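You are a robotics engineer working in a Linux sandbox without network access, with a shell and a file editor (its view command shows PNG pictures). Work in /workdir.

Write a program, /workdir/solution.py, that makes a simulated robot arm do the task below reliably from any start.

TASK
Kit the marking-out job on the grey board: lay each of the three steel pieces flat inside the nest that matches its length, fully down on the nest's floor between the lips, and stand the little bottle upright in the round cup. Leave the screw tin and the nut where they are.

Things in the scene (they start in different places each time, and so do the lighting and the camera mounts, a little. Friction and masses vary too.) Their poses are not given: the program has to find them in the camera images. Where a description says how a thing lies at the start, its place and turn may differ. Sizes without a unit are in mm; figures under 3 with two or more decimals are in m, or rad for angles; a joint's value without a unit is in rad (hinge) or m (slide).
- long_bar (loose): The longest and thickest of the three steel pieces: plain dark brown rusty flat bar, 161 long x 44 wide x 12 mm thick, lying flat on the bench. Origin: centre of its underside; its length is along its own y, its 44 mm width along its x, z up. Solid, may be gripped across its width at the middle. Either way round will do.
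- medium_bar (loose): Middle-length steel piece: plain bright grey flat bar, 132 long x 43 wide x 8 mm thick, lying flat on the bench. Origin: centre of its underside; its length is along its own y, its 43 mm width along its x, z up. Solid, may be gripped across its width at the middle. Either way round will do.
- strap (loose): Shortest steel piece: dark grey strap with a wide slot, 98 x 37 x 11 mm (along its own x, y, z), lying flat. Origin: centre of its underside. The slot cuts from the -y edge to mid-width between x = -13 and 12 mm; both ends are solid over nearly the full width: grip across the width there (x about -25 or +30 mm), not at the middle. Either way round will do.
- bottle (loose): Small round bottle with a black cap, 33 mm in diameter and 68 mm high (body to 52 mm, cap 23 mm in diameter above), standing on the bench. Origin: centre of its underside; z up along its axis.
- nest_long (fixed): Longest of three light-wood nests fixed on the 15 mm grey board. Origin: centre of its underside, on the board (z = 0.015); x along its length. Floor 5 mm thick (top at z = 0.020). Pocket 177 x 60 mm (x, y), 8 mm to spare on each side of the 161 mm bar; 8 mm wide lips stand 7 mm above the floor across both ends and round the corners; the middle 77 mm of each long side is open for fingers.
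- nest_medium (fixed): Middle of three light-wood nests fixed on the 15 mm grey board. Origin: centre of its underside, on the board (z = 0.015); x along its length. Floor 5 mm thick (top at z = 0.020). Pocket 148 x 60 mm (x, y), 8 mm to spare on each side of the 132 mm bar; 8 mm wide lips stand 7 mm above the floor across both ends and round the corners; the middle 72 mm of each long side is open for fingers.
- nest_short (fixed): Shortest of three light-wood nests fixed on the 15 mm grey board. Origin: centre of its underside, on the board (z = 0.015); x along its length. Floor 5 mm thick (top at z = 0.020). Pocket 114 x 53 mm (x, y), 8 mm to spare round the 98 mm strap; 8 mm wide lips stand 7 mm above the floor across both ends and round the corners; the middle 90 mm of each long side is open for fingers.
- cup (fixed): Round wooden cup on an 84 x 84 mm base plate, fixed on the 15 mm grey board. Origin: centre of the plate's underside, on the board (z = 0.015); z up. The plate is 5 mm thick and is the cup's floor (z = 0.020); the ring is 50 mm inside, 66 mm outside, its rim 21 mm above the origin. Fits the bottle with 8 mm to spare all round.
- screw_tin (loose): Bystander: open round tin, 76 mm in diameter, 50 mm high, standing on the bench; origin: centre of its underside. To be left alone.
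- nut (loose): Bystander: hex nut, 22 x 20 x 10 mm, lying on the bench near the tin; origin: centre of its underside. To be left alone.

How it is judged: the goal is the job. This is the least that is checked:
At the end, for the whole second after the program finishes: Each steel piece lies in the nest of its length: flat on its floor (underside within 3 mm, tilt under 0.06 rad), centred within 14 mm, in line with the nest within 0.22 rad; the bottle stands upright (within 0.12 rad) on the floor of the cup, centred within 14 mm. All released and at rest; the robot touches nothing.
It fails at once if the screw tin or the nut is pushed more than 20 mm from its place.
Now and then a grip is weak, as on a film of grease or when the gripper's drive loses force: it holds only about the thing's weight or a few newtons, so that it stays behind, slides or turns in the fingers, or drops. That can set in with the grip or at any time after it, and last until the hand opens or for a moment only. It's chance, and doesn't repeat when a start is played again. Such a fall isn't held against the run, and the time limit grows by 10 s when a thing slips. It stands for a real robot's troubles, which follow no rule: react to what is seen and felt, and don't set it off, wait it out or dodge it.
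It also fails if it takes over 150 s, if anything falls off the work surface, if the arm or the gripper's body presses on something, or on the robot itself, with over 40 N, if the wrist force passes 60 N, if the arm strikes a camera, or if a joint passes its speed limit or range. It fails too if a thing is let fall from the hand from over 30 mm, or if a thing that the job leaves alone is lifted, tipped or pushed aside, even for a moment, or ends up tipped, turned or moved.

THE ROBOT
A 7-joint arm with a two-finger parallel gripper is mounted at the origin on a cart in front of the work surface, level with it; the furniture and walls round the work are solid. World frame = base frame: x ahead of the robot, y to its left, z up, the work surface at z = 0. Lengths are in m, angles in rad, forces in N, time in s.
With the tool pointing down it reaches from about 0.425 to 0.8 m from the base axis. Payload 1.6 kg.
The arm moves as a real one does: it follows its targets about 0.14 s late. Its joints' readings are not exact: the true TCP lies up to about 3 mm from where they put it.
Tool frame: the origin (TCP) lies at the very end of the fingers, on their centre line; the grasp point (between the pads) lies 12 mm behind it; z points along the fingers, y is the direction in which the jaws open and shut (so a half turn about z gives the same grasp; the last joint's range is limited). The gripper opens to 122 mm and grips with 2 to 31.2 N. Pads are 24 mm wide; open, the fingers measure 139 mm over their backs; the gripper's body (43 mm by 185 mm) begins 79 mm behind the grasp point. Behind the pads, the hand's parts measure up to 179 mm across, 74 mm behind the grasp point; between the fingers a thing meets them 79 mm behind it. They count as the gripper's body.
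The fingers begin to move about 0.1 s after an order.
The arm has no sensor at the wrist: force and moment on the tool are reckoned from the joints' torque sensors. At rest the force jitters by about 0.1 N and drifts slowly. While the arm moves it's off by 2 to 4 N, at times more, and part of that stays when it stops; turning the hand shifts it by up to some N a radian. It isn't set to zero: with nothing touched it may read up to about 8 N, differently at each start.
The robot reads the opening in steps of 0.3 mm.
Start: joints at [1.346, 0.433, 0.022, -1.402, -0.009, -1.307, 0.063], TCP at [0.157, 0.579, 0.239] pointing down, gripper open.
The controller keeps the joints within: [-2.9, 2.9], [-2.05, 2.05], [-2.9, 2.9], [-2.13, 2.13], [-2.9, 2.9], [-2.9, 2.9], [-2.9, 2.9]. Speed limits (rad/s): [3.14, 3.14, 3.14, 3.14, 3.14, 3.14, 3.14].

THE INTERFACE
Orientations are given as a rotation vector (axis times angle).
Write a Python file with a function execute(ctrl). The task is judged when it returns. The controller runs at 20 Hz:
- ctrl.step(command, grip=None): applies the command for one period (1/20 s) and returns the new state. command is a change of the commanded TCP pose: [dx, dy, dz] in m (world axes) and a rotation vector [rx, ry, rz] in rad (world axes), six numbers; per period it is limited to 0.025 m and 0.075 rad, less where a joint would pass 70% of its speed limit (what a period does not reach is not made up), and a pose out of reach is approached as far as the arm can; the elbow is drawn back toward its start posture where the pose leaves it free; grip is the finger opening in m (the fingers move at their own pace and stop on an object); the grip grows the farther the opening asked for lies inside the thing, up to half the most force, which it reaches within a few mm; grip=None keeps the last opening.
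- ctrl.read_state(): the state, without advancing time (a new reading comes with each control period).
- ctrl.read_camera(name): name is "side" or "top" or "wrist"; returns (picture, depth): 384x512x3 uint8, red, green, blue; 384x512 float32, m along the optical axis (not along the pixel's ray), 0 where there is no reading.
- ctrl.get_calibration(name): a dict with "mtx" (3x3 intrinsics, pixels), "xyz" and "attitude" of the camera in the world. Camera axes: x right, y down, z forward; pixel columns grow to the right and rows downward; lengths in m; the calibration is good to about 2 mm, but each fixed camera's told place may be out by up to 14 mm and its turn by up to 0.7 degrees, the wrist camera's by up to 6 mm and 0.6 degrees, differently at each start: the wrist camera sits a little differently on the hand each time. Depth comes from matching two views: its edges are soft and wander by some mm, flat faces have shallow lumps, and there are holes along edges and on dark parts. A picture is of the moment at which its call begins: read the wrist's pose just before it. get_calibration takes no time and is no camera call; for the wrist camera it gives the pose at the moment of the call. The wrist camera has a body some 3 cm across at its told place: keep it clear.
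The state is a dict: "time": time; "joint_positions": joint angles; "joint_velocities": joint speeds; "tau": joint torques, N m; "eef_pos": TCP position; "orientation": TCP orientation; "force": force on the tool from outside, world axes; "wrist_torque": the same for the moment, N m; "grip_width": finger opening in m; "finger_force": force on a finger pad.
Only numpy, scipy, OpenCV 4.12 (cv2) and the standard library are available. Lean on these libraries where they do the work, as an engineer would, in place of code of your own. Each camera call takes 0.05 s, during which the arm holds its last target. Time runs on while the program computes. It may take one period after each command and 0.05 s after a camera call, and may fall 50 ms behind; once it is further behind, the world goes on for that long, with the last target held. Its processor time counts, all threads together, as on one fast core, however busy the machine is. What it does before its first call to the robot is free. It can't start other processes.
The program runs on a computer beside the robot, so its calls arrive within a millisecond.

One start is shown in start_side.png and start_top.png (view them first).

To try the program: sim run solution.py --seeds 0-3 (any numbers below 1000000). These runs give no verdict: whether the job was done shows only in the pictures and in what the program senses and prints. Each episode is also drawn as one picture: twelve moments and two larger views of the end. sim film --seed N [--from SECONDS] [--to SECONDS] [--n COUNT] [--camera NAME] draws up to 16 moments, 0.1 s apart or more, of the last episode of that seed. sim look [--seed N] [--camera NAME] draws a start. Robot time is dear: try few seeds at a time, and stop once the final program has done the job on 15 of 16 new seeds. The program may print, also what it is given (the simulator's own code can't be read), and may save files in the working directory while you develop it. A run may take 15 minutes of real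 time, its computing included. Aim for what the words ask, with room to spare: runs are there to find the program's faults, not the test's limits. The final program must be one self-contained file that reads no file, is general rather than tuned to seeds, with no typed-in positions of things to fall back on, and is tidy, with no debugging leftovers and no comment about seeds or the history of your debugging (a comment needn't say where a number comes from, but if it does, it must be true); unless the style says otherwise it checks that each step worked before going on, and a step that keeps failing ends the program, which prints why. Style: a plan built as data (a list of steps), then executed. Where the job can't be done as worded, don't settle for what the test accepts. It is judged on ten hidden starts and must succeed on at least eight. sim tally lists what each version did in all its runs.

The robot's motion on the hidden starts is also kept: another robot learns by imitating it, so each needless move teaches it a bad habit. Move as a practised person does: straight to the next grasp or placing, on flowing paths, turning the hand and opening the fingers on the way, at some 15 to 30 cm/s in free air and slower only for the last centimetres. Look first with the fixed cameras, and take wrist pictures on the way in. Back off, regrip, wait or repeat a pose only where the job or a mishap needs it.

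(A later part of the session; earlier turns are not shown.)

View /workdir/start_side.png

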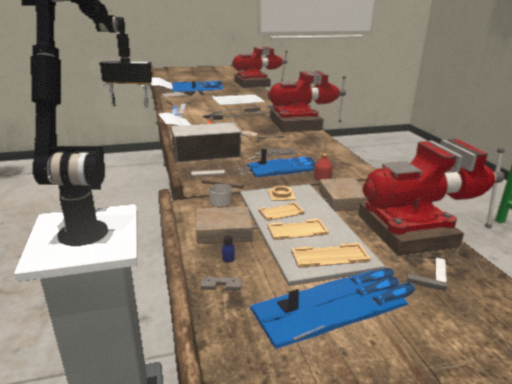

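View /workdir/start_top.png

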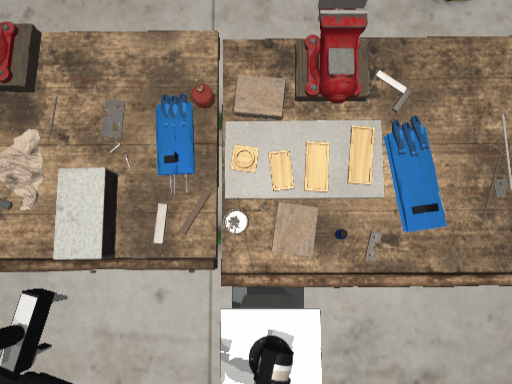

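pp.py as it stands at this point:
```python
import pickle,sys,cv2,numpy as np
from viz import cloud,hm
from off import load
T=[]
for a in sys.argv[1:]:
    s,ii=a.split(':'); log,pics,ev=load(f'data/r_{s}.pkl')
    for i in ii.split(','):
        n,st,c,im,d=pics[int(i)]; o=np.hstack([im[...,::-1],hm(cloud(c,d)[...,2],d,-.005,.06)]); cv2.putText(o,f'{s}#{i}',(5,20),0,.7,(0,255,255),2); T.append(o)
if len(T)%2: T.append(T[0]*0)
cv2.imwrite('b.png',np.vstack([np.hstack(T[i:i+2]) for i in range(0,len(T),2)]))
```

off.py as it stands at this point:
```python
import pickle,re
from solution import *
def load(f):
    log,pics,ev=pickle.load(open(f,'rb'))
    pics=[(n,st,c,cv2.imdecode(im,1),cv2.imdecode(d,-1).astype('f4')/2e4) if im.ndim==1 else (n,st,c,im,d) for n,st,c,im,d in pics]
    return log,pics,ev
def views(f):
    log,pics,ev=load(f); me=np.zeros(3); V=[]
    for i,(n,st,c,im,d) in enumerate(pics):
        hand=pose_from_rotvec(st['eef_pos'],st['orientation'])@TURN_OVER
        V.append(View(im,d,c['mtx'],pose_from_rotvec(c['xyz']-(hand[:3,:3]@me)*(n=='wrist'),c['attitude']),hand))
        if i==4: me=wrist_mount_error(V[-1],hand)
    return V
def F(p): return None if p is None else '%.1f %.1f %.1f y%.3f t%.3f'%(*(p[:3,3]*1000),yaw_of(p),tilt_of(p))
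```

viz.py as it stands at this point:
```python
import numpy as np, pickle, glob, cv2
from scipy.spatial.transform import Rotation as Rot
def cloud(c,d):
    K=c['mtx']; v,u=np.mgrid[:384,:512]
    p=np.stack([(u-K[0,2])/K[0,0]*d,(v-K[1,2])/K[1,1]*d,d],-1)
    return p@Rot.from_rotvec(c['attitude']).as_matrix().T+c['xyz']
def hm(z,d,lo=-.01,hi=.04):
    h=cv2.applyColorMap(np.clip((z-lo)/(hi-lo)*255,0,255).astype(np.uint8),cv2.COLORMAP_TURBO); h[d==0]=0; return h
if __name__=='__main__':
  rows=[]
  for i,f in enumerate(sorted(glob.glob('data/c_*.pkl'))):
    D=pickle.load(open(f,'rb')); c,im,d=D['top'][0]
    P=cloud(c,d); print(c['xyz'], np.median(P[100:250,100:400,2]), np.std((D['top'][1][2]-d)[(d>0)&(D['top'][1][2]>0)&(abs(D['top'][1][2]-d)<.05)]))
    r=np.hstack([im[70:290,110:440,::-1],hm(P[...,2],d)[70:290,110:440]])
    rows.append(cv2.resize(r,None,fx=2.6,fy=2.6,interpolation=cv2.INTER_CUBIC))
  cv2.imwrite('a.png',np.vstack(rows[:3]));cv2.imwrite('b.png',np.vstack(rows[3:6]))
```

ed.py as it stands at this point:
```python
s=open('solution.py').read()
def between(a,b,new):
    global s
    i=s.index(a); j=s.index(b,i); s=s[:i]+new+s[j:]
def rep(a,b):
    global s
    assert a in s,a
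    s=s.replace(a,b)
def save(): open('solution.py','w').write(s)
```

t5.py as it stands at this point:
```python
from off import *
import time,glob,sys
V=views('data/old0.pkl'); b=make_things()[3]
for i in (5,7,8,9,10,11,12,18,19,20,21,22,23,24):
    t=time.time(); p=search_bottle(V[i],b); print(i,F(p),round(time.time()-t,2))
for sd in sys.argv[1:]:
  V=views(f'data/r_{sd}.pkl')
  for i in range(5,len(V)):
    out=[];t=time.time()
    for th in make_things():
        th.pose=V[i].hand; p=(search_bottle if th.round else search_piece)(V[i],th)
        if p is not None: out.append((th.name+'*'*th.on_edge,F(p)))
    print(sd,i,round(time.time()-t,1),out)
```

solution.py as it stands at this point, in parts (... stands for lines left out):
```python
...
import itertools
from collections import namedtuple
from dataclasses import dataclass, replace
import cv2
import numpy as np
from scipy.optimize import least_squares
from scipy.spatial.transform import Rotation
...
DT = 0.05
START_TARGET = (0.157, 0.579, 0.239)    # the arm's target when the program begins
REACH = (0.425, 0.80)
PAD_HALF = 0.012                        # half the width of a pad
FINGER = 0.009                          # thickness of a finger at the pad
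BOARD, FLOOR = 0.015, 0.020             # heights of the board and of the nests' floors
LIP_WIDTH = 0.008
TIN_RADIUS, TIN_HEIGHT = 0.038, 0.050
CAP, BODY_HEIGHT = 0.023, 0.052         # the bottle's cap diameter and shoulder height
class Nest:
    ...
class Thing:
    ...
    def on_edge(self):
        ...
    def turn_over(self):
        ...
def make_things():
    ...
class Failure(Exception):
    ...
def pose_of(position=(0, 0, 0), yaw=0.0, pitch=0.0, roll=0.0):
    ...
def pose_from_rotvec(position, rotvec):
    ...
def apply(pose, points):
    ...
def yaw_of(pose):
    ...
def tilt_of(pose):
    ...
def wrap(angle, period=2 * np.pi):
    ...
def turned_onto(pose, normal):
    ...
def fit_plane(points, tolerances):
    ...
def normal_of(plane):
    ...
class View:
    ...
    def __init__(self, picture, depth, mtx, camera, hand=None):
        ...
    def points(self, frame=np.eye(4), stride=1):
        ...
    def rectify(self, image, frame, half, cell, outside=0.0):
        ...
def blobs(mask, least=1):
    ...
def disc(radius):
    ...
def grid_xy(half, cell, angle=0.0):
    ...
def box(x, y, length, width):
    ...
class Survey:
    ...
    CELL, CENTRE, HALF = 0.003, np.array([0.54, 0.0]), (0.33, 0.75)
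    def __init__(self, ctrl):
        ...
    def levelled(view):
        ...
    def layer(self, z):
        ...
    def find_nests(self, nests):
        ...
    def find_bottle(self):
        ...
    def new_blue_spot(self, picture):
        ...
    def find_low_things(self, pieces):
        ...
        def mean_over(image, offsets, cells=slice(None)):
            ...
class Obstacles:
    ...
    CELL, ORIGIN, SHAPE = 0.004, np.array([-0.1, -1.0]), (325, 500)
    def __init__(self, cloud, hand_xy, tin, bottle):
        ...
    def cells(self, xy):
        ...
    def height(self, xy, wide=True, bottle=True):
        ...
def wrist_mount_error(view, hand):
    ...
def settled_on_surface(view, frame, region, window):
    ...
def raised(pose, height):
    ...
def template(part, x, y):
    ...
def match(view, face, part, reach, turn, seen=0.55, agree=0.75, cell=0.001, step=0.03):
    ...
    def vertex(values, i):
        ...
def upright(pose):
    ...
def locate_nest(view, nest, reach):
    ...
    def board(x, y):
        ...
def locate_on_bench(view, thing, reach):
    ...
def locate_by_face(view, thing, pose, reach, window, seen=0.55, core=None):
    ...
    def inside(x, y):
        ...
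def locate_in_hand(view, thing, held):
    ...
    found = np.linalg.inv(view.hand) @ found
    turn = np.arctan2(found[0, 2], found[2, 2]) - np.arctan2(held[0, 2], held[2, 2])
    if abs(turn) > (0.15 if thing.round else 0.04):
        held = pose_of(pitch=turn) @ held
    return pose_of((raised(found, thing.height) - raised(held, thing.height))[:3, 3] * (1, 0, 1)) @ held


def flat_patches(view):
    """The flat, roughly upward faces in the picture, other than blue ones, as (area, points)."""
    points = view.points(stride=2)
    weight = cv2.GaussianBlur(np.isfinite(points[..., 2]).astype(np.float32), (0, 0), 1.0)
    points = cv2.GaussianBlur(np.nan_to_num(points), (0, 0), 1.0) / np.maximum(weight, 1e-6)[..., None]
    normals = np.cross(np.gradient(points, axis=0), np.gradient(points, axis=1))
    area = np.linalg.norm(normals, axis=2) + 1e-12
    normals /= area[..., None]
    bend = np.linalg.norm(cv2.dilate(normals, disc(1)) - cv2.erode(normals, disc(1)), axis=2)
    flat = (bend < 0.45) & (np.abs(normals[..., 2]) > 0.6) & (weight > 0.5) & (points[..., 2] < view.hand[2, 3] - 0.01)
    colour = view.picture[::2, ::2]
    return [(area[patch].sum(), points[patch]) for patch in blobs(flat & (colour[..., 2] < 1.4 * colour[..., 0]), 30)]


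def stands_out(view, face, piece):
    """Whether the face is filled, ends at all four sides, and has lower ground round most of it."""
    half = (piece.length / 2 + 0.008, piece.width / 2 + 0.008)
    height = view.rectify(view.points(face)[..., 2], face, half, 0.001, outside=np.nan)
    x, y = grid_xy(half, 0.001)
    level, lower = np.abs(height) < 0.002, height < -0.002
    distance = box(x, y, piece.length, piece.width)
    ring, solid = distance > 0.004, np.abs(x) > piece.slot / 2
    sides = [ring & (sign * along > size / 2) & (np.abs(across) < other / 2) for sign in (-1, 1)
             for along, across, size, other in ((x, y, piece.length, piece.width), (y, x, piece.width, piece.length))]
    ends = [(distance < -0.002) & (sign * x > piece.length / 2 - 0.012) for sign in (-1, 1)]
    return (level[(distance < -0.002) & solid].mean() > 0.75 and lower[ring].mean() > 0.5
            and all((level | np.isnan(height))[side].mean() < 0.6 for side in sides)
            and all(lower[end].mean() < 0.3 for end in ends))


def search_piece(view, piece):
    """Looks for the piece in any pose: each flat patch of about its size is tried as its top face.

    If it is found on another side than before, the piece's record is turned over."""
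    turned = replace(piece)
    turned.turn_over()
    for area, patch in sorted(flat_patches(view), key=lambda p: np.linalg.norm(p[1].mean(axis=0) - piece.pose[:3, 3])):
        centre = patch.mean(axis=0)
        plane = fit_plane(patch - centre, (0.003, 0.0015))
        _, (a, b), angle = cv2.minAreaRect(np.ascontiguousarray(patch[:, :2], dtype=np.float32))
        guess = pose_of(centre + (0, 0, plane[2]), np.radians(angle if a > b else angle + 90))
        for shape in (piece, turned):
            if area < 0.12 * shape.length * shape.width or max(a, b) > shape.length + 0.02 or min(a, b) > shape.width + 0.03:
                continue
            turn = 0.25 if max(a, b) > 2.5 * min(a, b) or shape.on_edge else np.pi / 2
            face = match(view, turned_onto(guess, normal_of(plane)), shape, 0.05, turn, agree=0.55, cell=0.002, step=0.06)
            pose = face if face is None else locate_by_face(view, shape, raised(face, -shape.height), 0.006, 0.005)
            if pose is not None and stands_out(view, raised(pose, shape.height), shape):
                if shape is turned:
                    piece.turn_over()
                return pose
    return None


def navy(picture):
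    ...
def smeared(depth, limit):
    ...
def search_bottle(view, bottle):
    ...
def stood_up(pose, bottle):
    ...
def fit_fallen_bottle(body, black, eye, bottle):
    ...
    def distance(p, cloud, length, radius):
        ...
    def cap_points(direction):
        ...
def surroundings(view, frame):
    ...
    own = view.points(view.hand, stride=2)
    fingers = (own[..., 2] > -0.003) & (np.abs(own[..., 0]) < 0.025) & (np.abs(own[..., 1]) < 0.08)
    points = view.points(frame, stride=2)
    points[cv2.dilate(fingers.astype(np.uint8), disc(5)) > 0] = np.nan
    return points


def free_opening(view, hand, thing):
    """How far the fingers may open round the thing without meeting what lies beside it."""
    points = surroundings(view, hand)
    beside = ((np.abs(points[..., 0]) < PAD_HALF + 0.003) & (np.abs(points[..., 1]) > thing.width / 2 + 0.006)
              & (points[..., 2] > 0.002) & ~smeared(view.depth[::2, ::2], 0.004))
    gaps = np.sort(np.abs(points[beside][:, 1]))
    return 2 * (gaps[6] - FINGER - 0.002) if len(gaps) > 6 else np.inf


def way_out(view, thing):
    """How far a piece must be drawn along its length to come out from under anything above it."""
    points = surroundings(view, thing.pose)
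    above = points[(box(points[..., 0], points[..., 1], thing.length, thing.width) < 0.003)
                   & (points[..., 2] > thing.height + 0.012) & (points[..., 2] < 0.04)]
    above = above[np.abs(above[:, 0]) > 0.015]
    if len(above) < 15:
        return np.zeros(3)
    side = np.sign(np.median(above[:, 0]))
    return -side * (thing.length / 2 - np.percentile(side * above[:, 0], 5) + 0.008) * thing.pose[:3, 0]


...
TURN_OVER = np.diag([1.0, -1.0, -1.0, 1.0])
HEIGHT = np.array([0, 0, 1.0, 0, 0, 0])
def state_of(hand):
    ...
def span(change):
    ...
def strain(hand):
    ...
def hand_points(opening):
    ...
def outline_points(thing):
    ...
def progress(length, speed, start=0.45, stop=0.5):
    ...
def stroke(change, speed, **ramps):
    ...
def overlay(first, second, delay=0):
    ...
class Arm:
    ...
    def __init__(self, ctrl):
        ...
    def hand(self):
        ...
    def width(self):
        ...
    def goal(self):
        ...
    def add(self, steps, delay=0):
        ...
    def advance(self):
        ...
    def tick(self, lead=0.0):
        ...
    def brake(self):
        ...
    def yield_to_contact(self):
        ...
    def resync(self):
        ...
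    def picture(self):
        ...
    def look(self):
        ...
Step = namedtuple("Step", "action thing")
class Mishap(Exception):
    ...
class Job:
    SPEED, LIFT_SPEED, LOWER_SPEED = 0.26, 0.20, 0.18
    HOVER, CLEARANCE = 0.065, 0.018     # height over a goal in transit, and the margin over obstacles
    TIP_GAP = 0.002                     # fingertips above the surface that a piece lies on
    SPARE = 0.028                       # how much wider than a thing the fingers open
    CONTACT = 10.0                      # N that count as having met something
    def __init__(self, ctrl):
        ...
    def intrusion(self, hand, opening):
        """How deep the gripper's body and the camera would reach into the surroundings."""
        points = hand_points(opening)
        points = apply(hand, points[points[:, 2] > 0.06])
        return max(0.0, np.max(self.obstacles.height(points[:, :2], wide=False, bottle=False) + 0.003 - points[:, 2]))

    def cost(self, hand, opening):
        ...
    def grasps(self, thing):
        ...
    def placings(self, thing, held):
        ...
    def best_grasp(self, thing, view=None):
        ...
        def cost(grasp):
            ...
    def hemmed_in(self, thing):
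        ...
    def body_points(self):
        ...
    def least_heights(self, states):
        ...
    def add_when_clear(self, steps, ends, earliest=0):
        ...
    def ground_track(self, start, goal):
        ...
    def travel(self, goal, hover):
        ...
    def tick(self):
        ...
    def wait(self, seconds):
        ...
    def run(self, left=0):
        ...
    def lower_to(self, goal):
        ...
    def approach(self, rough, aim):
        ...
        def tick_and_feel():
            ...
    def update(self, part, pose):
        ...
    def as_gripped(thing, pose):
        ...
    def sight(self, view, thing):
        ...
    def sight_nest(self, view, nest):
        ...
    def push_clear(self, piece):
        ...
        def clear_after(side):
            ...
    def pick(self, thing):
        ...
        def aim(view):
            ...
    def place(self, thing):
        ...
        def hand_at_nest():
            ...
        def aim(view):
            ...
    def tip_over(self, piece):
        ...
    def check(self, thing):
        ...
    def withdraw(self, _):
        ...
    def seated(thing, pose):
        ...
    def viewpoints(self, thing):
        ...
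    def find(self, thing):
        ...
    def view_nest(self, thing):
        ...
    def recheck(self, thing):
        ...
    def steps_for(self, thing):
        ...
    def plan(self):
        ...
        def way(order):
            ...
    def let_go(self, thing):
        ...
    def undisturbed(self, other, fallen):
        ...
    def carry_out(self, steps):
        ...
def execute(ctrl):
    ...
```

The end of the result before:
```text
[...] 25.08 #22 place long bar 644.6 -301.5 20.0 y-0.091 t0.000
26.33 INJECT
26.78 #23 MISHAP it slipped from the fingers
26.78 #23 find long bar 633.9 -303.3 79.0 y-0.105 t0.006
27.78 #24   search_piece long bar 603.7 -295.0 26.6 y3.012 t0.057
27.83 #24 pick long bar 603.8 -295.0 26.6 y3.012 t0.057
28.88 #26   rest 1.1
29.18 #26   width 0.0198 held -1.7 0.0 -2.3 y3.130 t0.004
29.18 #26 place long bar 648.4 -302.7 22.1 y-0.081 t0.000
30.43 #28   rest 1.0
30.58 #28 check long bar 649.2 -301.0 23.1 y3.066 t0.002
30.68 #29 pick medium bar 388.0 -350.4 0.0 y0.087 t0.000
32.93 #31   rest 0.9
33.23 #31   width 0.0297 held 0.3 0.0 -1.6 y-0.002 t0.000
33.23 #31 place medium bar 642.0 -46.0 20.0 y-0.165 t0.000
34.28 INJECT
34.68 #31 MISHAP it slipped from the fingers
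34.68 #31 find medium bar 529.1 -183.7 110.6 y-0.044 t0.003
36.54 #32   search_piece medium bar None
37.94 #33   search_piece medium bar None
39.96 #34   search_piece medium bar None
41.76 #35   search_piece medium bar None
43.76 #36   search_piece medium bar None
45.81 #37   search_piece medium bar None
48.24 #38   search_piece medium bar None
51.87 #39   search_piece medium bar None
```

```bash
cd /workdir; python3 pp.py 2:26,27 4:7,8 5:32,33,11,18
```

View /workdir/b.png

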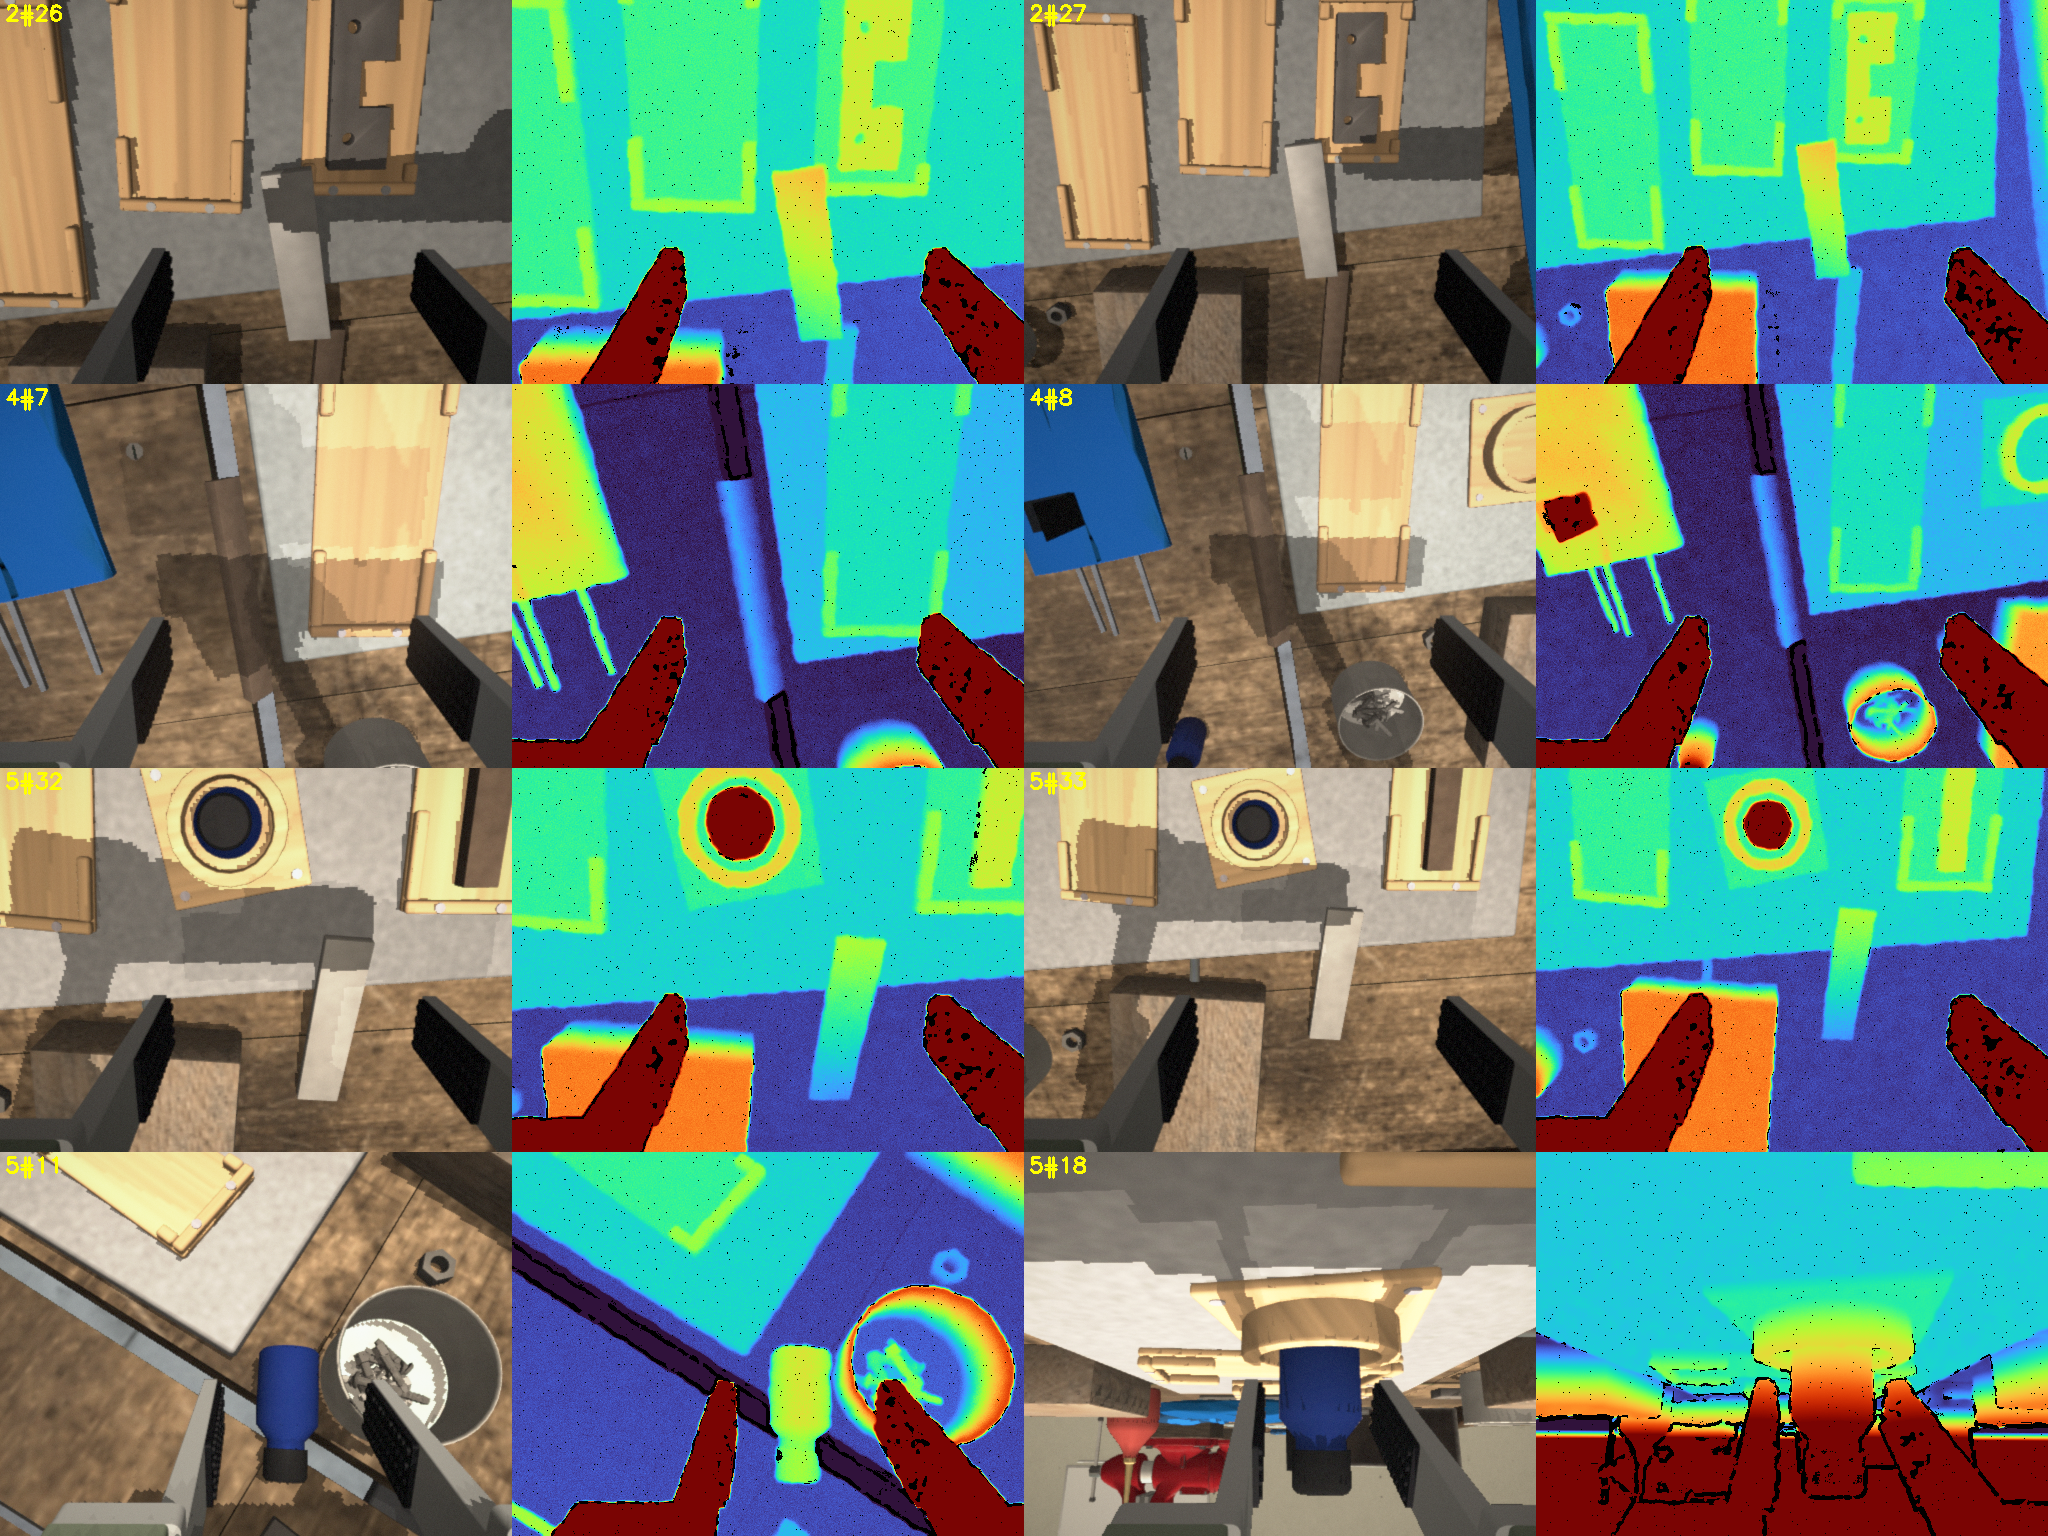

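```bash
cd /workdir; for s in 0 2 4 5; do cp data/r_$s.pkl data/drop$s.pkl; done; cat > t6.py <<'E'
from off import *
import solution as S
om=S.match; oso=S.stands_out; ol=S.locate_by_face
def m(*a,**k):
    r=om(*a,**k); print('   match',F(a[1]),a[2].width,a[3:],'->',F(r)); return r
def so(*a):
    r=oso(*a); print('   stands',r); return r
S.match=m;S.stands_out=so
T=[]
for f,i,k,near in (('drop2',26,1,(.52,-.22)),('drop5',32,1,(.49,-.22)),('drop4',7,0,(.55,.17))):
    V=views(f'data/{f}.pkl')[i]; th=make_things()[k]; th.pose=pose_of((*near,.02)); print(f)
    ps=sorted(flat_patches(V),key=lambda p: np.linalg.norm(p[1].mean(axis=0) - th.pose[:3, 3]))[:3]
    for a,p in ps: print(' patch',round(a*1e6),p.mean(0).round(3),np.round(cv2.minAreaRect(np.ascontiguousarray(p[:,:2]))[1],3))
    S.flat_patches=lambda v:ps
    print(F(S.search_piece(V,th)))
E
python3 t6.py
```

```text
drop2
 patch 3430 [ 0.524 -0.224  0.028] [0.171 0.035]
 patch 1117 [ 0.502 -0.171  0.008] [0.069 0.013]
 patch 892 [ 0.501 -0.272  0.009] [0.012 0.054]
   match 501.7 -170.7 8.3 y1.569 t0.793 0.031 (0.05, 0.25) -> 507.4 -182.3 14.2 y1.783 t0.793
   match 507.5 -182.3 14.1 y1.784 t0.765 0.031 (0.006, 0.09, 0.55) -> None
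   match 501.7 -170.7 8.3 y1.569 t0.793 0.008 (0.05, 0.25) -> None
   match 500.7 -271.7 8.6 y1.577 t0.802 0.031 (0.05, 0.25) -> 510.1 -235.1 18.0 y1.545 t0.802
   match 511.4 -235.1 16.8 y1.536 t0.469 0.031 (0.006, 0.09, 0.55) -> None
   match 500.7 -271.7 8.6 y1.577 t0.802 0.008 (0.05, 0.25) -> None
None
drop5
 patch 198 [ 0.502 -0.259  0.008] [0.009 0.022]
 patch 18325 [ 0.431 -0.221  0.005] [0.22  0.168]
 patch 203 [ 0.426 -0.224  0.007] [0.03  0.006]
   match 501.5 -259.4 8.4 y1.640 t0.927 0.008 (0.05, 0.25) -> None
   match 426.2 -223.7 6.9 y-0.051 t0.862 0.008 (0.05, 0.25) -> None
None
drop4
 patch 116 [0.576 0.178 0.011] [0.003 0.027]
 patch 226 [0.514 0.179 0.009] [0.008 0.039]
 patch 18073 [0.575 0.219 0.001] [0.098 0.292]
None
```

```bash
cd /workdir; cat > t7.py <<'E'
from off import *
from viz import hm
T=[]
for f,i in (('drop2',26),('drop5',32),('drop5',33),('drop4',7)):
  view=views(f'data/{f}.pkl')[i]; R=[]
  for sg in (1.0,1.6):
    points = view.points(stride=2)
    weight = cv2.GaussianBlur(np.isfinite(points[..., 2]).astype(np.float32), (0, 0), sg)
    points = cv2.GaussianBlur(np.nan_to_num(points), (0, 0), sg) / np.maximum(weight, 1e-6)[..., None]
    normals = np.cross(np.gradient(points, axis=0), np.gradient(points, axis=1)); normals/=np.linalg.norm(normals,axis=2,keepdims=True)+1e-12
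    bend = np.linalg.norm(cv2.dilate(normals, disc(1)) - cv2.erode(normals, disc(1)), axis=2)
    R.append(hm(bend,bend*0+1,0,.5))
  g=cv2.GaussianBlur(np.log(view.picture[::2,::2].astype('f4')+10),(0,0),.7); e=(cv2.dilate(g,disc(1))-cv2.erode(g,disc(1))).max(2); R.append(hm(e,e*0+1,0,.3))
  T.append(cv2.resize(np.hstack(R),None,fx=2,fy=2))
cv2.imwrite('a.png',np.vstack(T))
E
python3 t7.py
```

View /workdir/a.png

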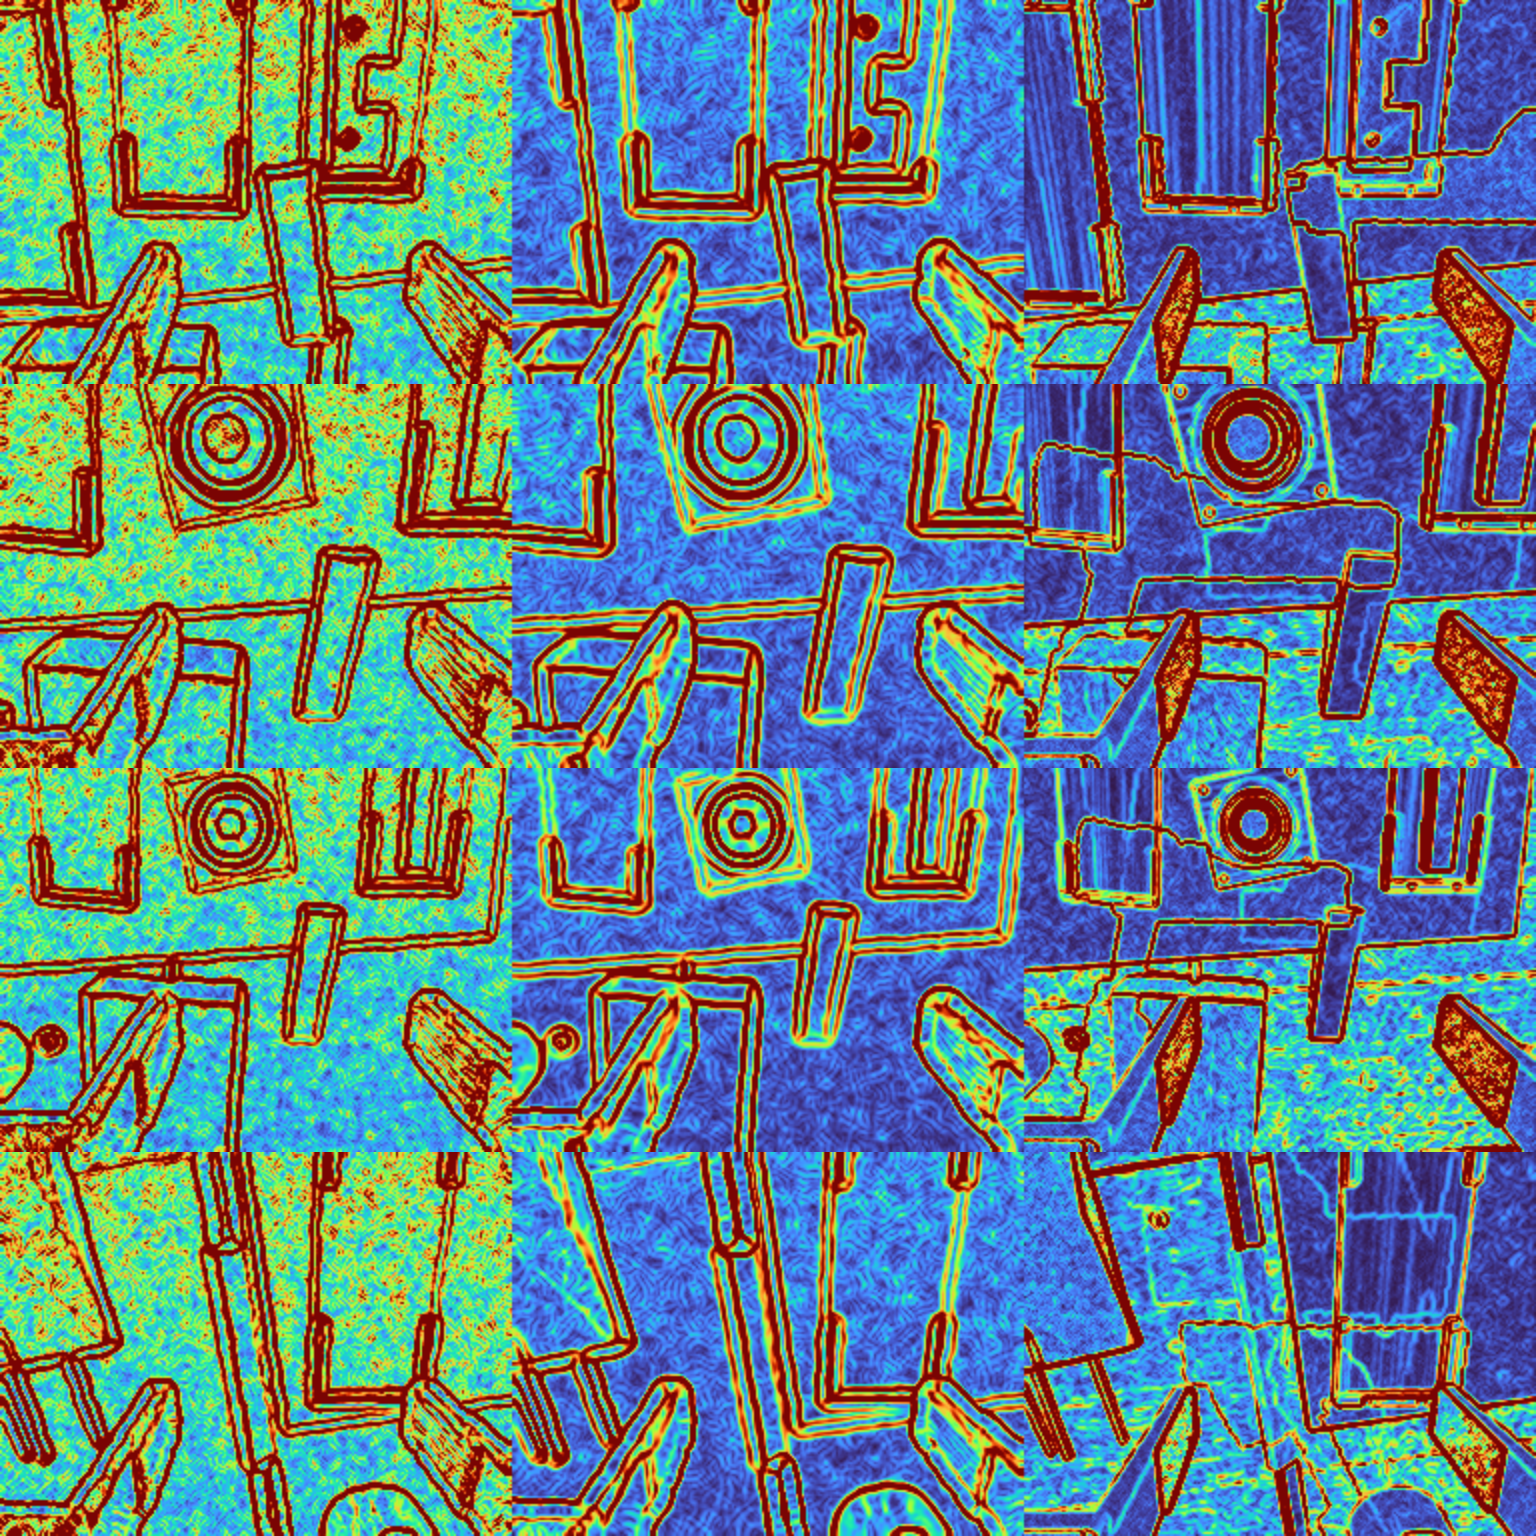

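```bash
cd /workdir; python3 - <<'E'
from ed import *
between("def flat_patches","def stands_out",'''def flat_patches(view, blur, bend_limit):
    """The flat, roughly upward faces within reach, other than blue ones, as (area, points)."""
    points = view.points(stride=2)
    weight = cv2.GaussianBlur(np.isfinite(points[..., 2]).astype(np.float32), (0, 0), blur)
    points = cv2.GaussianBlur(np.nan_to_num(points), (0, 0), blur) / np.maximum(weight, 1e-6)[..., None]
    normals = np.cross(np.gradient(points, axis=0), np.gradient(points, axis=1))
    area = np.linalg.norm(normals, axis=2) + 1e-12
    normals /= area[..., None]
    bend = np.linalg.norm(cv2.dilate(normals, disc(1)) - cv2.erode(normals, disc(1)), axis=2)
    colour, radius = view.picture[::2, ::2], np.linalg.norm(points[..., :2], axis=2)
    flat = ((bend < bend_limit) & (np.abs(normals[..., 2]) > 0.6) & (points[..., 2] < view.hand[2, 3] - 0.01)
            & (colour[..., 2] < 1.4 * colour[..., 0]) & (radius > REACH[0] - 0.08) & (radius < REACH[1] + 0.05))
    return [(area[patch].sum(), points[patch]) for patch in blobs(flat, 40)]


''')
rep("    for area, patch in sorted(flat_patches(view), key=lambda p: np.linalg.norm(p[1].mean(axis=0) - piece.pose[:3, 3])):\n",
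"""    patches = flat_patches(view, 1.6, 0.19) + flat_patches(view, 1.0, 0.38)
    for area, patch in sorted(patches, key=lambda p: np.linalg.norm(p[1].mean(axis=0) - piece.pose[:3, 3])):
""")
rep("lower[ring].mean() > 0.5","lower[ring].mean() > 0.4")
between("def free_opening","def way_out",'''def free_opening(view, hand, thing):
    """How far the fingers may open and still come straight down round the thing without meeting anything."""
    points = surroundings(view, hand)
    own = (np.abs(points[..., 1]) < thing.width / 2 + 0.003) & (points[..., 2] > 0)
    halo = (cv2.dilate(own.astype(np.uint8), disc(3)) > 0) & smeared(view.depth[::2, ::2], 0.004)
    points = points[~halo & (np.abs(points[..., 1]) > thing.width / 2 + 0.005) & (np.abs(points[..., 1]) < 0.06)]
    swept = np.zeros(len(points), bool)
    for rise in np.arange(0, 0.07, 0.01):
        x, _, z = (points - rise * hand[2, :3]).T
        swept |= (np.abs(x) < PAD_HALF + 0.003) & (z > 0.002) & (z < 0.07)
    taper = 0.08 * np.clip(points[swept, 2] - 0.02, 0, 0.05)
    gaps = np.sort(np.abs(points[swept, 1]) - taper)
    return 2 * (gaps[6] - FINGER - 0.002) if len(gaps) > 6 else np.inf


''')
rep('''        return max(0.0, np.max(self.obstacles.height(points[:, :2], wide=False, bottle=False) + 0.003 - points[:, 2]))''',
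'''        leaning = tilt_of(hand) > 0.45
        ground = self.obstacles.height(points[:, :2], wide=leaning, bottle=False)
        return max(0.0, np.max(ground + (0.025 if leaning else 0.003) - points[:, 2]))''')
rep("wide=leaning","wide=bool(leaning)")
save()
E
sed -i 's/    ps=sorted(flat_patches(V),/    ps=sorted(flat_patches(V,1.6,.19)+flat_patches(V,1,.38),/; s/lambda v:ps/lambda v,a,b:ps if a>1 else []/' t6.py; python3 t6.py; python3 t5.py 2 5 | tail -n +15 | sed 's/ t0[.0-9]*//g' | grep -v '\[\]'
```

```text
drop2
 patch 2880 [ 0.534 -0.223  0.029] [0.141 0.026]
 patch 1962 [ 0.537 -0.223  0.03 ] [0.115 0.018]
 patch 990 [ 0.502 -0.171  0.008] [0.068 0.011]
   match 533.8 -222.8 29.5 y0.033 t0.176 0.031 (0.05, 0.25) -> 530.1 -222.9 29.0 y0.037 t0.176
   match 530.1 -222.9 29.0 y0.036 t0.175 0.031 (0.006, 0.09, 0.55) -> 530.3 -223.0 29.0 y0.039 t0.175
   stands True
531.4 -223.8 21.2 y0.039 t0.175
drop5
 patch 2208 [ 0.482 -0.215  0.021] [0.023 0.127]
 patch 2847 [ 0.482 -0.215  0.021] [0.026 0.132]
 patch 403 [ 0.444 -0.227  0.009] [0.006 0.057]
   match 481.8 -215.1 20.8 y3.019 t0.165 0.031 (0.05, 0.25) -> 478.5 -214.4 20.3 y2.982 t0.165
   match 478.5 -214.4 20.3 y2.982 t0.166 0.031 (0.006, 0.09, 0.55) -> 478.6 -214.5 20.3 y2.988 t0.166
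   stands True
479.9 -214.6 12.4 y2.988 t0.166
drop4
 patch 1929 [0.561 0.165 0.007] [0.142 0.012]
 patch 2713 [0.561 0.165 0.007] [0.147 0.019]
 patch 161 [0.575 0.18  0.007] [0.004 0.029]
   match 560.9 165.5 7.3 y0.010 t0.670 0.021 (0.05, 0.25) -> 554.1 168.3 9.6 y0.007 t0.670
   match 554.1 168.3 9.6 y0.006 t0.651 0.021 (0.006, 0.09, 0.55) -> None
   match 560.9 165.5 7.3 y0.010 t0.670 0.012 (0.05, 0.25) -> 554.2 171.7 12.3 y0.007 t0.670
   match 554.2 171.9 12.1 y0.006 t0.543 0.012 (0.006, 0.09, 0.55) -> None
   match 561.1 164.6 6.7 y0.004 t0.648 0.021 (0.05, 0.25) -> 554.0 168.1 9.4 y0.005 t0.648
   match 554.0 168.1 9.4 y0.004 t0.652 0.021 (0.006, 0.09, 0.55) -> None
   match 561.1 164.6 6.7 y0.004 t0.648 0.012 (0.05, 0.25) -> 554.5 171.8 12.2 y0.006 t0.648
   match 554.5 171.8 12.0 y0.005 t0.549 0.012 (0.006, 0.09, 0.55) -> None
None
2 5 0.7 [('bottle', '368.5 211.7 0.6 y0.000')]
2 6 4.0 [('bottle', '369.8 211.7 0.5 y0.000')]
2 7 3.6 [('bottle', '587.1 113.6 84.1 y-0.000')]
2 9 3.3 [('bottle', '556.3 123.2 15.8 y-0.000')]
2 10 2.8 [('bottle', '556.8 122.9 15.8 y-0.000')]
2 11 6.6 [('bottle', '554.4 120.4 12.0 y-0.001')]
2 12 5.0 [('bottle', '556.3 124.9 16.0 y0.000')]
2 13 6.9 [('bottle', '591.0 98.1 64.6 y-0.000')]
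2 14 7.5 [('bottle', '634.3 63.0 74.2 y-0.000')]
2 15 4.1 [('bottle', '639.3 64.0 21.4 y0.000')]
2 16 1.4 [('strap', '451.9 284.8 1.0 y2.516')]
2 17 0.4 [('strap', '451.4 285.0 1.0 y2.505')]
2 18 4.6 [('strap', '517.6 100.2 16.0 y3.141'), ('bottle', '636.8 62.7 20.9 y-0.000')]
2 19 2.9 [('strap', '517.8 100.2 15.9 y3.127')]
2 20 1.4 [('strap', '517.5 100.0 15.9 y-0.007')]
2 25 0.4 [('long bar', '388.2 -231.7 0.5 y2.986'), ('medium bar', '362.3 -322.5 0.9 y0.110')]
2 26 3.1 [('medium bar', '531.4 -223.8 21.2 y0.038')]
2 27 2.8 [('medium bar', '531.1 -224.0 20.9 y0.034'), ('strap', '636.6 -268.2 21.1 y3.028')]
2 28 1.8 [('bottle', '637.5 61.7 20.4 y-0.000')]
2 29 2.4 [('long bar', '387.6 -230.7 0.4 y2.981')]
2 30 1.5 [('long bar', '519.9 -294.8 4.6 y1.566'), ('medium bar', '532.4 -225.4 20.3 y0.036'), ('strap', '637.8 -269.1 20.5 y3.025')]
2 31 2.6 [('long bar', '685.8 -360.5 6.3 y3.140'), ('strap', '637.5 -267.3 21.5 y3.032')]
2 32 4.0 [('bottle', '636.2 63.8 21.1 y0.000')]
5 5 2.3 [('bottle', '388.8 407.7 1.6 y0.000')]
5 6 0.3 [('bottle', '390.4 407.2 1.5 y-0.000')]
5 7 4.1 [('strap', '395.2 229.1 1.6 y3.060'), ('bottle', '479.6 128.9 18.4 y0.524 t1.604')]
5 8 4.0 [('strap', '395.2 229.1 1.6 y3.056'), ('bottle', '480.0 128.9 18.3 y0.539 t1.595')]
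5 11 5.6 [('bottle', '479.3 129.2 16.9 y0.527 t1.600')]
5 12 5.4 [('strap', '394.1 229.1 1.8 y3.060'), ('bottle', '479.0 129.9 18.1 y0.519 t1.590')]
5 13 4.8 [('strap', '394.0 229.1 1.9 y3.054'), ('bottle', '479.0 129.9 18.0 y0.522 t1.586')]
5 14 3.2 [('bottle', '479.1 129.5 17.5 y0.517 t1.594')]
5 15 5.0 [('bottle', '478.8 128.6 17.3 y0.500 t1.595')]
5 16 5.4 [('bottle', '590.6 -132.9 85.1 y-0.004')]
5 17 4.7 [('bottle', '606.9 -161.7 71.6 y-0.000')]
5 18 2.8 [('bottle', '635.8 -133.2 50.6 y-0.644 t1.486')]
5 19 3.7 [('bottle', '612.5 -159.3 21.9 y0.000')]
5 20 2.9 [('bottle', '612.3 -159.7 21.8 y-0.000')]
5 21 1.5 [('long bar', '393.7 -235.2 1.6 y2.833')]
5 22 1.2 [('long bar', '392.9 -235.5 1.4 y2.828')]
5 23 1.5 [('bottle', '610.6 -160.5 19.7 y-0.003')]
5 24 1.6 [('long bar', '603.8 -295.0 26.6 y3.012'), ('bottle', '615.8 -157.8 18.9 y-0.003')]
5 25 1.0 [('long bar', '603.5 -295.0 26.5 y3.014'), ('bottle', '612.4 -160.1 18.8 y-0.000')]
5 26 3.2 [('long bar', '603.1 -294.7 26.5 y3.013'), ('bottle', '615.0 -159.3 18.6 y0.001')]
5 31 0.3 [('medium bar', '390.6 -354.4 1.6 y0.113')]
5 32 5.1 [('medium bar', '479.9 -214.6 12.4 y2.988'), ('bottle', '611.8 -159.5 21.5 y-0.000')]
5 33 2.7 [('medium bar', '479.4 -214.7 12.5 y2.988'), ('bottle', '611.7 -159.0 21.5 y-0.000')]
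5 34 4.6 [('strap', '396.1 228.1 1.8 y3.066')]
5 36 2.8 [('medium bar', '480.8 -216.4 12.7 y2.982')]
5 37 3.2 [('long bar', '647.1 -300.8 22.2 y3.082'), ('bottle', '614.0 -158.2 21.8 y0.000')]
5 38 3.0 [('strap', '394.3 229.5 1.9 y3.051')]
```

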